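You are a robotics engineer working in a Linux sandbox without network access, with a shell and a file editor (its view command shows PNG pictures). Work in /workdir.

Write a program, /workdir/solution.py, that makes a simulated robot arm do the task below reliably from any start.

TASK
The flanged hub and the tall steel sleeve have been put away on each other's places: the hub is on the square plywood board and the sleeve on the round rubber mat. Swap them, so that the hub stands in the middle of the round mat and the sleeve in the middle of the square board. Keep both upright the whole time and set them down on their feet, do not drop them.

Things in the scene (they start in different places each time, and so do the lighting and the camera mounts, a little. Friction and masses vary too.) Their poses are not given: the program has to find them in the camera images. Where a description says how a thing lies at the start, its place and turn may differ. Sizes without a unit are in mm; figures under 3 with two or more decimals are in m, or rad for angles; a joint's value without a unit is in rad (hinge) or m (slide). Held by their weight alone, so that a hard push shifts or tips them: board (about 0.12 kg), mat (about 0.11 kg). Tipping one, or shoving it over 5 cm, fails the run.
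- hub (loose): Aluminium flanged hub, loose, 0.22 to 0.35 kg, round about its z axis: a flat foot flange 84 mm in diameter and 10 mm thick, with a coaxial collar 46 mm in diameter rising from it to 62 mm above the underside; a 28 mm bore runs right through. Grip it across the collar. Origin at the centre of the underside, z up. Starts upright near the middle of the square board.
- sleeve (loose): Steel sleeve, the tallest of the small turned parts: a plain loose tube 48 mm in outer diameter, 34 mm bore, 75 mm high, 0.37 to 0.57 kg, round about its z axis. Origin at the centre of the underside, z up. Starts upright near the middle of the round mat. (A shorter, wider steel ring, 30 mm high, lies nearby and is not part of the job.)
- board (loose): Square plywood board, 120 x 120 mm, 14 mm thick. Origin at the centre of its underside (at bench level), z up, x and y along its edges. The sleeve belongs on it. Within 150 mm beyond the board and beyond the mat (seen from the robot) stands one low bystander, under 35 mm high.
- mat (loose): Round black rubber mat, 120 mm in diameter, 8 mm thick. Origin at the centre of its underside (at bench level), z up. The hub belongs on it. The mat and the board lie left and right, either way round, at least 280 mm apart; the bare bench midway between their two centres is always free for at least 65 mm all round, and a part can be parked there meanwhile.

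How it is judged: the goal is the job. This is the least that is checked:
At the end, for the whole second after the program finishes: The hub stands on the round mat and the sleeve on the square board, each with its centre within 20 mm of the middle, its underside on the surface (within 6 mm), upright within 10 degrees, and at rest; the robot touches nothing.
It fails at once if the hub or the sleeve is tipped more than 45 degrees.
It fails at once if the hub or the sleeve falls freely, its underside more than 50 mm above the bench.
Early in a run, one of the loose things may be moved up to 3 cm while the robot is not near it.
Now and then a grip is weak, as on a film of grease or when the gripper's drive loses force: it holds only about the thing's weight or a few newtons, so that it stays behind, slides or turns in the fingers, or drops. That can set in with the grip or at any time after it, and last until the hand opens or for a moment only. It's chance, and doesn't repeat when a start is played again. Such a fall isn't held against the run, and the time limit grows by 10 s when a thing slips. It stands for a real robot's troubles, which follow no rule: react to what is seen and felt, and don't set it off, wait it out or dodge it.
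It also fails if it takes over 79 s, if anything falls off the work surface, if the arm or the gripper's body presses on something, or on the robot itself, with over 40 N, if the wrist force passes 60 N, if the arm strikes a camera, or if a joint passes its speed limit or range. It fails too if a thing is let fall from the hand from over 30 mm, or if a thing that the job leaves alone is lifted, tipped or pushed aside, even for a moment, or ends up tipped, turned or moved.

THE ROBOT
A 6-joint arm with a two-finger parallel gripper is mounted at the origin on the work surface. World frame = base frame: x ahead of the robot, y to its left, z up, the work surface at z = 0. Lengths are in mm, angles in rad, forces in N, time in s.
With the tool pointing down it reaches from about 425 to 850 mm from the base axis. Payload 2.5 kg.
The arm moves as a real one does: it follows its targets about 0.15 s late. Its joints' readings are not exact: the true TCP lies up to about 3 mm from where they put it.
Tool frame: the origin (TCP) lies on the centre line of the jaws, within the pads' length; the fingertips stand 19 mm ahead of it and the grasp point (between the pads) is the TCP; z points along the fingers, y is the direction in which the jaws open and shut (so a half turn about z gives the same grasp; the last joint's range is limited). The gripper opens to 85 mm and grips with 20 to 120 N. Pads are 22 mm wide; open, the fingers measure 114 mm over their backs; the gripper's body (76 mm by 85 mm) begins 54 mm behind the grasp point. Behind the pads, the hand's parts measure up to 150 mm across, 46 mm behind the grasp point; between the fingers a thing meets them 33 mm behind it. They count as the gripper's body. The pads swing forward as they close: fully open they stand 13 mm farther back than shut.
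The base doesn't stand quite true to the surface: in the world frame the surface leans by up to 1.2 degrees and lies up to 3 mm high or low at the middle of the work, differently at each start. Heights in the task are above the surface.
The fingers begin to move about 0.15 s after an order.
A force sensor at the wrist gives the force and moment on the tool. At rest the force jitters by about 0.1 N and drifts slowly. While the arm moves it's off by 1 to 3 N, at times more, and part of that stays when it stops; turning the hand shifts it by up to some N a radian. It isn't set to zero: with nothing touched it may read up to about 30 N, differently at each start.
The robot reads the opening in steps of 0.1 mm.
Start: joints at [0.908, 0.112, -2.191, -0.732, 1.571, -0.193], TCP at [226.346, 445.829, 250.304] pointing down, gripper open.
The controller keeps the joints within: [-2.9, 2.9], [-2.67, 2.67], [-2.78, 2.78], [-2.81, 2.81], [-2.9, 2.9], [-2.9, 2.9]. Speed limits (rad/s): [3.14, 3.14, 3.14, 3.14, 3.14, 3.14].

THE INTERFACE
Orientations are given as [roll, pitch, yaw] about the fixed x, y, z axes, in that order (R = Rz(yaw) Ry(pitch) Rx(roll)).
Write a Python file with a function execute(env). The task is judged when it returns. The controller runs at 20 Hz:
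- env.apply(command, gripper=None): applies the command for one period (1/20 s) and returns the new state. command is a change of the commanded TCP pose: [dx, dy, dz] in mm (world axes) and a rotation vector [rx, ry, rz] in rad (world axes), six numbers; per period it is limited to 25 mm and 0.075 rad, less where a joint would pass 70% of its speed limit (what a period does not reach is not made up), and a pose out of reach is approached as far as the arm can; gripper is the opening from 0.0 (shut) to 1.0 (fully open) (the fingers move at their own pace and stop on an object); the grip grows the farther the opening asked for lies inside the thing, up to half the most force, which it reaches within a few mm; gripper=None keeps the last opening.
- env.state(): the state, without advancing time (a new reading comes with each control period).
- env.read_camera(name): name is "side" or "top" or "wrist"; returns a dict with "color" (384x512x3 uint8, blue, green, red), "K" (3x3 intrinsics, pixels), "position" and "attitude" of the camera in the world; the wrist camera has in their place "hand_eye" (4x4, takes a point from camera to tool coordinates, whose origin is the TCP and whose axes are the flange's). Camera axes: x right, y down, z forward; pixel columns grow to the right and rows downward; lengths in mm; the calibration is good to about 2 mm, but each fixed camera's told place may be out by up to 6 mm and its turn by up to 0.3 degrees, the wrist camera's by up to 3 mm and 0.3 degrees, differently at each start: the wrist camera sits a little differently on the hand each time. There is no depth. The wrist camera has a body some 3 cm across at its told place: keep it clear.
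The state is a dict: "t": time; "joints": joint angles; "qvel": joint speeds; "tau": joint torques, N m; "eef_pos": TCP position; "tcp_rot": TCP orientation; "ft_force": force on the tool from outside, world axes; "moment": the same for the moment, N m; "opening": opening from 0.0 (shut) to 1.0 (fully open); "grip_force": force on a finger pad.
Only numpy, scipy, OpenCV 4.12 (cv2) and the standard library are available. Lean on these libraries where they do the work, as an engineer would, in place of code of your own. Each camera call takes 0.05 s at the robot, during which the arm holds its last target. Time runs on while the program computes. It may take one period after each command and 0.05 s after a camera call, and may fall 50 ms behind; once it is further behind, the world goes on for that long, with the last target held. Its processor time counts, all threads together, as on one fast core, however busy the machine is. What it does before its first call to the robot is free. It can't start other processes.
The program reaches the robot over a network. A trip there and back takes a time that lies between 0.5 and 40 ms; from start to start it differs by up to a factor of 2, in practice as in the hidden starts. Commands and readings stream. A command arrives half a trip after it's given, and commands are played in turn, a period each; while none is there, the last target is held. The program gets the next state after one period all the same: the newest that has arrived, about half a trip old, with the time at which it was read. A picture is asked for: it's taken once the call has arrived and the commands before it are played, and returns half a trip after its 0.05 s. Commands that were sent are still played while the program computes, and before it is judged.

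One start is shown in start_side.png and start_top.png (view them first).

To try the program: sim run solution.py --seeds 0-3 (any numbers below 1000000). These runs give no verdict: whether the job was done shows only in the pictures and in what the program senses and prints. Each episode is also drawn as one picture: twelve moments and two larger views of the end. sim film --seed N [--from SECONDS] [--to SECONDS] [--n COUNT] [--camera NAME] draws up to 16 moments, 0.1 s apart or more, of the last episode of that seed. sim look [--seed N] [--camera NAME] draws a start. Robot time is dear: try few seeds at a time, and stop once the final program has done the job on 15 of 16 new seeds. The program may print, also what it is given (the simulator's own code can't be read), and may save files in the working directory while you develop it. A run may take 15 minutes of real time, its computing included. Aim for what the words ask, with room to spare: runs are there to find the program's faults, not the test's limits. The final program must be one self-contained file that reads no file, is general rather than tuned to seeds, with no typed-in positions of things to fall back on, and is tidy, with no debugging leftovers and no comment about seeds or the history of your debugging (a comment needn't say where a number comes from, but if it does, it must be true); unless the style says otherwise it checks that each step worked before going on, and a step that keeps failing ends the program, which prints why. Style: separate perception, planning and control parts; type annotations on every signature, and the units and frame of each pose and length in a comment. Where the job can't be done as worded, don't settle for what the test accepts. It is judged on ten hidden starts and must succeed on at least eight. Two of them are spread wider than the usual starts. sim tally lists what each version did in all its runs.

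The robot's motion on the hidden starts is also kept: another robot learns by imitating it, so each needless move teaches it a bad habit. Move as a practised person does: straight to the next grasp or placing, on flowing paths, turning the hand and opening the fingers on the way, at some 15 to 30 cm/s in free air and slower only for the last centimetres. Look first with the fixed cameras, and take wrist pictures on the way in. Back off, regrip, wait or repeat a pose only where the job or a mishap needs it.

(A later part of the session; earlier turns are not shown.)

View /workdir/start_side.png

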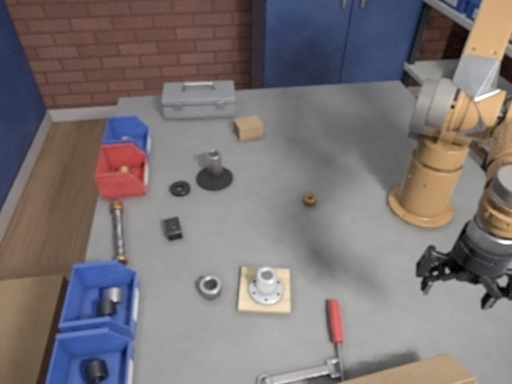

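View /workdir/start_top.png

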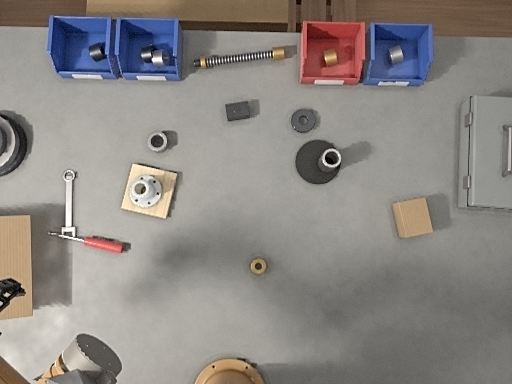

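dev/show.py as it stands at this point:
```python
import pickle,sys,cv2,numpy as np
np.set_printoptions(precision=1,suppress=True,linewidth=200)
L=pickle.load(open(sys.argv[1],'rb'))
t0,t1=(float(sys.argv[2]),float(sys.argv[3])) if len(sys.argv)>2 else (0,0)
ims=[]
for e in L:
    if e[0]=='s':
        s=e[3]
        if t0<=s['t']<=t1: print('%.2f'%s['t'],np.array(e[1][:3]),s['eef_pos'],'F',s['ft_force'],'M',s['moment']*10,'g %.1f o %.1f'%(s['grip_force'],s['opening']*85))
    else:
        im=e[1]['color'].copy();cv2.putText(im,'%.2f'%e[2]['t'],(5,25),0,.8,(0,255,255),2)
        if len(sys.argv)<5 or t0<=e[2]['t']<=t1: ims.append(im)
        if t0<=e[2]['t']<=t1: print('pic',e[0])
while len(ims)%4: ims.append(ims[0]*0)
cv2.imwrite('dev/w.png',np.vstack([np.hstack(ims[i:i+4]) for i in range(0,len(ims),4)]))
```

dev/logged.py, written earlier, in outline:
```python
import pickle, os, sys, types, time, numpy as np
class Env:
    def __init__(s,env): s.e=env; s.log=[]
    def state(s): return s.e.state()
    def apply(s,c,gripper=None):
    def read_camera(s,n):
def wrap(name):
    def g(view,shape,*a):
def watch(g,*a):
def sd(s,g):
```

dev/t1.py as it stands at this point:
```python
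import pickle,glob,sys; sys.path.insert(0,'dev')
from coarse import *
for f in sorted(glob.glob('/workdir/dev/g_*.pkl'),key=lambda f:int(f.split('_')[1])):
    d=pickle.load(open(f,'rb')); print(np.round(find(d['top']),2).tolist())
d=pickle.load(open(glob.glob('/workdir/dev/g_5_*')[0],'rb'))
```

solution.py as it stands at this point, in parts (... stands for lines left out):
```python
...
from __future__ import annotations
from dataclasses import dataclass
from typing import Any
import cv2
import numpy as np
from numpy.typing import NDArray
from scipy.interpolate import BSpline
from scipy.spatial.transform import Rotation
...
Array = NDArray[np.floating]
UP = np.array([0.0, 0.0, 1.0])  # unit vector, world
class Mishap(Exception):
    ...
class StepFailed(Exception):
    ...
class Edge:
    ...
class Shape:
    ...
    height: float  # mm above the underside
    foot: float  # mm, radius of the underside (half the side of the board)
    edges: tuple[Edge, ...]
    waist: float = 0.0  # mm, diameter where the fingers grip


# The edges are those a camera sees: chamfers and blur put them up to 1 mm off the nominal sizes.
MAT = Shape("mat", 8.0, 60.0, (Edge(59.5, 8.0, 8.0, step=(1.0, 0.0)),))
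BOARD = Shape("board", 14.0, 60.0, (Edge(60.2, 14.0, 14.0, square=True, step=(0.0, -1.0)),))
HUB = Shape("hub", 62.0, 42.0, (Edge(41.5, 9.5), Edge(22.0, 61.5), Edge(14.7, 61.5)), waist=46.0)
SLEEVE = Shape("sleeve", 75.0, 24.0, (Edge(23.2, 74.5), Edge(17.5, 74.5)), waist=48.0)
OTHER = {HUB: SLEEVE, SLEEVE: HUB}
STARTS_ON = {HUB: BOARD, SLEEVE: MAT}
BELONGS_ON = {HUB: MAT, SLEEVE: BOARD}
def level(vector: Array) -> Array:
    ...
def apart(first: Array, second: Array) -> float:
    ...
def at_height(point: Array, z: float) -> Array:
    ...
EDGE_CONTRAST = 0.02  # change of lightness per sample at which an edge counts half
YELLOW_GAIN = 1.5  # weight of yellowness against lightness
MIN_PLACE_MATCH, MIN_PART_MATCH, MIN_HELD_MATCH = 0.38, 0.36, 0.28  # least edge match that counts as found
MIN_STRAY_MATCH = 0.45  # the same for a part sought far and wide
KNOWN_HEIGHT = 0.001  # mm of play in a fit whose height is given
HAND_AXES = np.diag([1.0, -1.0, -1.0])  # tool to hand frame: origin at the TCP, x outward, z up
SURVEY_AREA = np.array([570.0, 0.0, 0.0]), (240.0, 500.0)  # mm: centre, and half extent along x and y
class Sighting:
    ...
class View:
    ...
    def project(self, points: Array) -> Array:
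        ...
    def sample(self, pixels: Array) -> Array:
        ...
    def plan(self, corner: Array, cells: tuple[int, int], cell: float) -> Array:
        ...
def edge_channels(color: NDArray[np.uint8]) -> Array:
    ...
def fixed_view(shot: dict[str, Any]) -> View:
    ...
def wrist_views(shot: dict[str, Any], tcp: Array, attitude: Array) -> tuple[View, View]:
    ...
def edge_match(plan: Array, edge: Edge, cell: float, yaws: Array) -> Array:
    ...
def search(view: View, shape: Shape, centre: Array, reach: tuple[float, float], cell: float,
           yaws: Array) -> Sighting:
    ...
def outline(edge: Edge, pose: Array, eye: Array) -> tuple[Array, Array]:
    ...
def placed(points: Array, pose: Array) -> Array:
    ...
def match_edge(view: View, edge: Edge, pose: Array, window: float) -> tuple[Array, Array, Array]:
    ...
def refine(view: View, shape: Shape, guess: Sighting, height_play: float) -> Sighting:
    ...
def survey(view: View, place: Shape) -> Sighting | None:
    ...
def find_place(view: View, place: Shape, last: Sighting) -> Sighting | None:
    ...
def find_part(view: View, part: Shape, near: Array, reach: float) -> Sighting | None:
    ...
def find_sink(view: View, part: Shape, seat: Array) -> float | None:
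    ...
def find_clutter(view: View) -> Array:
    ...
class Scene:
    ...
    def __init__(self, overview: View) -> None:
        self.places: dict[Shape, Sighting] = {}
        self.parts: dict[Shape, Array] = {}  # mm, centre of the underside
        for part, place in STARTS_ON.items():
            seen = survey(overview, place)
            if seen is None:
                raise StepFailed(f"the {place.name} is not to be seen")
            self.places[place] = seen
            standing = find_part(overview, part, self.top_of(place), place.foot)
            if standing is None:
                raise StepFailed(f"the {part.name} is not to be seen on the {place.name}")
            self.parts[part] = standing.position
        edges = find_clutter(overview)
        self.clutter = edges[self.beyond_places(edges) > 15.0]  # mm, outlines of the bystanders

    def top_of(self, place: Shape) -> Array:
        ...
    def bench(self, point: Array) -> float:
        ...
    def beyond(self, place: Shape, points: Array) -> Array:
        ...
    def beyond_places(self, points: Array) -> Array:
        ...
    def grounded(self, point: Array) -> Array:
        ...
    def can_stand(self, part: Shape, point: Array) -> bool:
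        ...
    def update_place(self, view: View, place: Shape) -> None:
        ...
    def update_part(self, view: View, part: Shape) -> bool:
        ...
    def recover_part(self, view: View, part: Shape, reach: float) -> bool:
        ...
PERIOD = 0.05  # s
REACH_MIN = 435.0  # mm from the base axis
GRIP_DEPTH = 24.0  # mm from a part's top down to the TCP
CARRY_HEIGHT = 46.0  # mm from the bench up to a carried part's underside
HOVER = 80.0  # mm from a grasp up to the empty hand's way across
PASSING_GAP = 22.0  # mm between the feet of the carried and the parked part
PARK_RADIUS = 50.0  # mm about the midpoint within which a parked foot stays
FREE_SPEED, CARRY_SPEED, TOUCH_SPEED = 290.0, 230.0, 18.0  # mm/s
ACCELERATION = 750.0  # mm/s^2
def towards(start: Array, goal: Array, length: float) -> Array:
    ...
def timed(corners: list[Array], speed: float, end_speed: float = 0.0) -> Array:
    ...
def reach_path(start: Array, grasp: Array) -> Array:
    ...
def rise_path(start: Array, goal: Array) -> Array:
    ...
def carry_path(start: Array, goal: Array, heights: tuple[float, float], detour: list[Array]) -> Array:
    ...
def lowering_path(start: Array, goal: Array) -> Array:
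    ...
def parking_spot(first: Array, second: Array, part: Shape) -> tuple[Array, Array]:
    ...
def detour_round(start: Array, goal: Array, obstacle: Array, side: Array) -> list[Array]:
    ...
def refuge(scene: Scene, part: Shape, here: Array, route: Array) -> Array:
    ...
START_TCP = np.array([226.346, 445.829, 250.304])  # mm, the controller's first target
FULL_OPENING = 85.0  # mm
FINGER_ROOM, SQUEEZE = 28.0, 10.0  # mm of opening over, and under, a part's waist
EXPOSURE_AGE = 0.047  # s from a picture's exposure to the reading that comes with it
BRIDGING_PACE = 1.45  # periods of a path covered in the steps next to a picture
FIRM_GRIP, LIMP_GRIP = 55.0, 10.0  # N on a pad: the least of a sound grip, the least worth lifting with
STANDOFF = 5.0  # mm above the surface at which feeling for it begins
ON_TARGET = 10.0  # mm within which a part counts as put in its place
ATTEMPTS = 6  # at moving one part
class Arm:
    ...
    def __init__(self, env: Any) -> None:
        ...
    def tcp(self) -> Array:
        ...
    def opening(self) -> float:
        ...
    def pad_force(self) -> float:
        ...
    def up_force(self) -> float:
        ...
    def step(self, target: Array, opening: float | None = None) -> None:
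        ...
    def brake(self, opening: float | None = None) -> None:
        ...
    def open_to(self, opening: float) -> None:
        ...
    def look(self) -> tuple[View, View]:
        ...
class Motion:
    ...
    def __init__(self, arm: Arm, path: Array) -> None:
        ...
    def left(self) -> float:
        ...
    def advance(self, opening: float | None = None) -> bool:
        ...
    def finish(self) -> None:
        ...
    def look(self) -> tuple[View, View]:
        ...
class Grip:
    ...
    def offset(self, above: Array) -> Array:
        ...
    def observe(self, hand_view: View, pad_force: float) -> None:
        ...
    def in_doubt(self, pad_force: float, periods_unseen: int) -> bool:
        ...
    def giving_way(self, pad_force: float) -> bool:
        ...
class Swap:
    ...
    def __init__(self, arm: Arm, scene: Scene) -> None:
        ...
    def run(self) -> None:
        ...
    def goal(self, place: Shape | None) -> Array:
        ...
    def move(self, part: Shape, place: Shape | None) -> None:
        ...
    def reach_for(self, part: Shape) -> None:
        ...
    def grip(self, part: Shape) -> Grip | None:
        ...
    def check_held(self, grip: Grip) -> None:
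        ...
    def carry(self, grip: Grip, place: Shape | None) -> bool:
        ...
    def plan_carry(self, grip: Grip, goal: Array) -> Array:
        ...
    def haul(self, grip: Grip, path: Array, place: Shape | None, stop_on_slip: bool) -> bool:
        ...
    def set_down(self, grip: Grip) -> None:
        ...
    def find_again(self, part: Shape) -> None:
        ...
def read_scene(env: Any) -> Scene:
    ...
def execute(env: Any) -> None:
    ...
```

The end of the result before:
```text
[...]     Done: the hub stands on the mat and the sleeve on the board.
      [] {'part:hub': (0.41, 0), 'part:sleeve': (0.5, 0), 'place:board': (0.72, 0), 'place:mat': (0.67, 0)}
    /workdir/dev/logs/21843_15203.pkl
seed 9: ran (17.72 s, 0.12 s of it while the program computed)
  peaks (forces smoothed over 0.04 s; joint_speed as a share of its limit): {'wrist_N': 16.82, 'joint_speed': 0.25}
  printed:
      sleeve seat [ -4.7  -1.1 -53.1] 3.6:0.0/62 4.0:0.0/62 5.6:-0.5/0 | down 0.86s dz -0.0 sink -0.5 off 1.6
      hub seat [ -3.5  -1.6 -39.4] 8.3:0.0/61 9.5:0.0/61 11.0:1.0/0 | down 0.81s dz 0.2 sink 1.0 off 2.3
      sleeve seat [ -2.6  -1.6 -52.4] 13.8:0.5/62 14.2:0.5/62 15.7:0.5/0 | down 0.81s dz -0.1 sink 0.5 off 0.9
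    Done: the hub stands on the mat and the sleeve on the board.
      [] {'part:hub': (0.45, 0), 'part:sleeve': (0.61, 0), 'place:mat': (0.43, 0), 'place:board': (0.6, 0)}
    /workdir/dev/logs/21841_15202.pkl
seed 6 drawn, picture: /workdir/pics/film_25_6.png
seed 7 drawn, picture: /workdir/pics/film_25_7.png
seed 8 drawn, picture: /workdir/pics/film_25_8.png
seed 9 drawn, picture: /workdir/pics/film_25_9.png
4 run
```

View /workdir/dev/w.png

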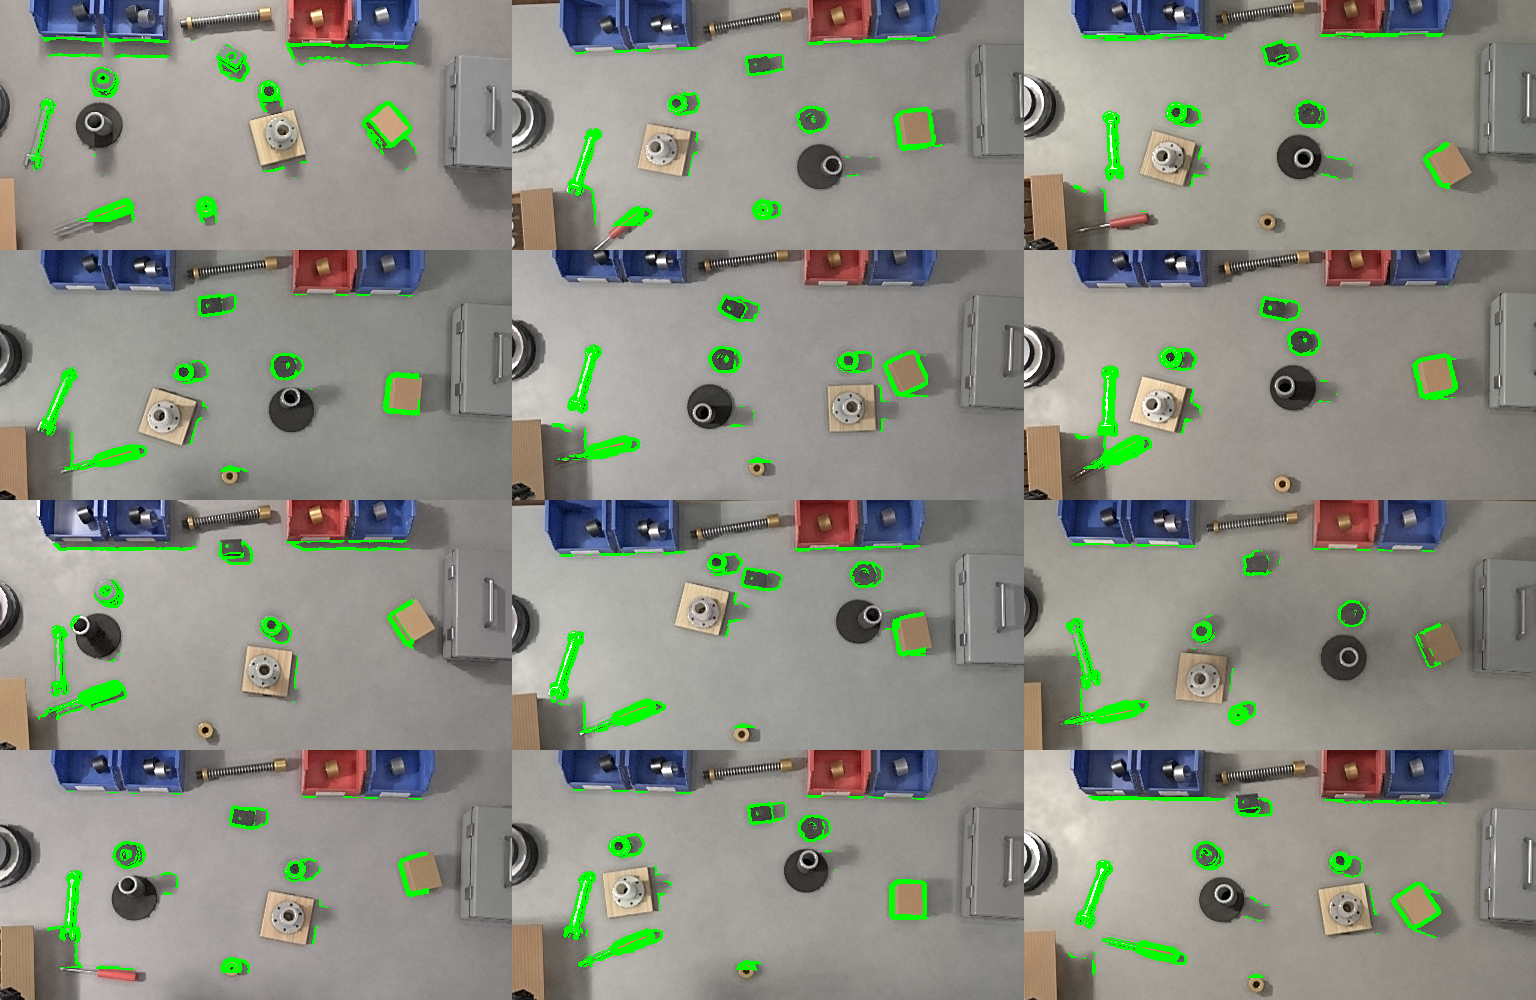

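```bash
cd /workdir; python3 - <<'E'
s=open('solution.py').read()
a='''            if standing is None:
                raise StepFailed(f"the {part.name} is not to be seen on the {place.name}")
            self.parts[part] = standing.position
'''
assert a in s
s=s.replace(a,'''            self.parts[part] = standing.position if standing else self.top_of(place)  # the wrist looks again
''').replace("Edge(59.5,","Edge(59.7,")
open('solution.py','w').write(s)
E
python3 dev/show.py dev/logs/21852_15201.pkl 0 0 >/dev/null; cp dev/w.png dev/w6.png
cat > dev/drop.py <<'E'
import sys,os,random; sys.path.insert(0,'/workdir/dev')
import logged
class Env(logged.Env):
    """Slackens the fingers once per carry for the first three carries, at a random moment."""
    def __init__(s,e):
        super().__init__(e); s.r=random.Random(os.getpid()+int(e.state()['ft_force'][0]*1e4)); s.n=0; s.g=1; s.left=3; s.slack=0; s.at=s.r.randint(6,22); s.skip=False
    def apply(s,c,gripper=None):
        st=s.e.state()
        if gripper is not None: s.g=gripper
        if st['grip_force']>40: s.n+=1
        elif s.g>.7:
            if s.n: s.at=s.r.randint(6,24); s.skip=s.did if hasattr(s,'did') else False; s.did=False
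            s.n=0
        if s.n==s.at and s.left and not s.skip and s.g<.7:
            s.left-=1; s.slack=s.r.choice([1,2,3,5]); s.w=st['opening']+.6/85; s.n+=1; s.did=True; print('  slack',s.slack,'at %.2f'%st['t'],st['eef_pos'])
        if s.slack and s.g<.7: s.slack-=1; return super().apply(c,s.w)
        return super().apply(c,s.g)
def execute(env): logged.execute(env,Env)
E
sim run dev/drop.py --seeds 10-13
```

View /workdir/dev/w6.png

```text
seed 10: ran (19.12 s, 0.12 s of it while the program computed)
  peaks (forces smoothed over 0.04 s; joint_speed as a share of its limit): {'wrist_N': 18.05, 'joint_speed': 0.33}
  printed:
      slack 1 at 3.84 [515.1 161.8  84. ]
      hub seat [ -1.8   1.5 -39.2] 3.3:0.0/61 4.0:0.0/61 4.1:-0.5/28 4.3:0.0/61 5.8:1.0/0 | down 0.91s dz -2.4 sink 1.0 off 1.2
      sleeve seat [ -1.1   1.2 -52.4] 8.7:0.5/62 10.4:0.5/62 11.8:0.5/0 | down 0.72s dz 2.2 sink 0.5 off 1.3
      slack 5 at 14.58 [493.   29.   38.2]
      hub seat [ -3.1   1.1 -39.8] 14.8:-0.5/61 14.9:-0.5/27 15.2:-0.5/61 15.5:0.0/61 17.1:1.0/0 | down 0.87s dz -1.3 sink 1.0 off 1.2
    Done: the hub stands on the mat and the sleeve on the board.
      [] {'part:hub': (0.41, 0), 'part:sleeve': (0.55, 0), 'place:board': (0.66, 0), 'place:mat': (0.7, 0)}
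    /workdir/dev/logs/21903_22228.pkl
seed 11: ran (20.41 s, 0.12 s of it while the program computed)
  peaks (forces smoothed over 0.04 s; joint_speed as a share of its limit): {'wrist_N': 18.54, 'joint_speed': 0.34}
  printed:
      slack 2 at 3.65 [474.2 181.   76.1]
      hub seat [ -4.7  -1.2 -39.3] 3.2:0.5/64 3.6:0.0/64 3.9:0.0/35 4.1:0.5/62 5.6:0.5/0 | down 1.06s dz -4.4 sink 0.5 off 1.0
      sleeve seat [ -3.8  -0.3 -52.8] 8.2:-1.0/28 8.4:4.0/21 8.6:20.0/15 8.8:34.5/22 9.4:36.5/0 | down 0.57s dz 1.7 sink 36.5 off 11.5
    9.4 s: the sleeve slipped
      slack 2 at 10.82 [ 469.6 -108.1   79.2]
      sleeve seat [ -0.8  -0.7 -51.8] 10.8:0.0/62 11.1:-0.5/8 11.2:-0.5/63 12.3:-0.5/63 13.4:0.0/0 | down 0.46s dz 4.4 sink 0.0 off 0.7
      hub seat [ -4.2  -1.2 -39.4] 16.3:0.0/64 16.8:-0.5/64 18.4:-0.5/0 | down 0.92s dz -1.3 sink -0.5 off 1.1
    Done: the hub stands on the mat and the sleeve on the board.
      [] {'part:hub': (0.43, 0), 'part:sleeve': (0.58, 0), 'place:board': (0.61, 0), 'place:mat': (0.62, 0)}
    /workdir/dev/logs/21923_22233.pkl
seed 12: ran (19.47 s, 0.12 s of it while the program computed)
  peaks (forces smoothed over 0.04 s; joint_speed as a share of its limit): {'wrist_N': 17.37, 'joint_speed': 0.32}
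  printed:
      slack 5 at 3.45 [438.3 330.6  90.1]
      sleeve seat [ -3.8  -1.6 -52.2] 3.0:0.0/63 3.7:-1.0/14 4.0:0.5/63 5.6:0.0/0 | down 0.92s dz -1.0 sink 0.0 off 2.6
      hub seat [ -3.3  -0.4 -39.3] 8.6:-1.0/61 10.5:-1.0/61 12.0:0.0/0 | down 0.81s dz -0.7 sink 0.0 off 1.3
      slack 3 at 14.80 [419.6 122.3  49.9]
      sleeve seat [ -2.7   0.7 -52.8] 15.0:0.0/64 15.1:0.0/16 15.3:0.0/63 15.9:0.0/64 17.5:-0.5/0 | down 0.87s dz -0.0 sink -0.5 off 1.4
    Done: the hub stands on the mat and the sleeve on the board.
      [] {'part:hub': (0.47, 0), 'part:sleeve': (0.72, 0), 'place:mat': (0.72, 0), 'place:board': (0.67, 0)}
    /workdir/dev/logs/21903_22231.pkl
seed 13: ran (18.62 s, 0.12 s of it while the program computed)
  peaks (forces smoothed over 0.04 s; joint_speed as a share of its limit): {'wrist_N': 14.07, 'joint_speed': 0.26}
  printed:
      slack 2 at 3.54 [557.  172.6  86.6]
      sleeve seat [ -2.3  -1.8 -52.5] 3.5:0.0/62 3.8:-0.5/24 4.0:0.0/62 4.1:0.0/62 5.8:1.0/0 | down 0.87s dz -0.9 sink 1.0 off 0.6
      hub seat [ -1.9  -2.1 -39.5] 8.6:0.0/61 10.1:-1.0/61 11.6:1.0/0 | down 0.77s dz -0.8 sink 1.0 off 1.3
      slack 5 at 14.96 [470.  -85.7  96.9]
      sleeve seat [ -3.1  -1.8 -52.8] 14.3:0.0/62 15.0:0.0/62 15.2:0.5/27 15.5:0.0/62 16.6:0.5/0 | down 0.82s dz 0.7 sink 0.5 off 1.3
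    Done: the hub stands on the mat and the sleeve on the board.
      [] {'part:hub': (0.48, 0), 'part:sleeve': (0.63, 0), 'place:mat': (0.68, 0), 'place:board': (0.61, 0)}
    /workdir/dev/logs/21903_22234.pkl
seed 10 drawn, picture: /workdir/pics/film_29_10.png
seed 11 drawn, picture: /workdir/pics/film_29_11.png
seed 12 drawn, picture: /workdir/pics/film_29_12.png
seed 13 drawn, picture: /workdir/pics/film_29_13.png
4 run
```

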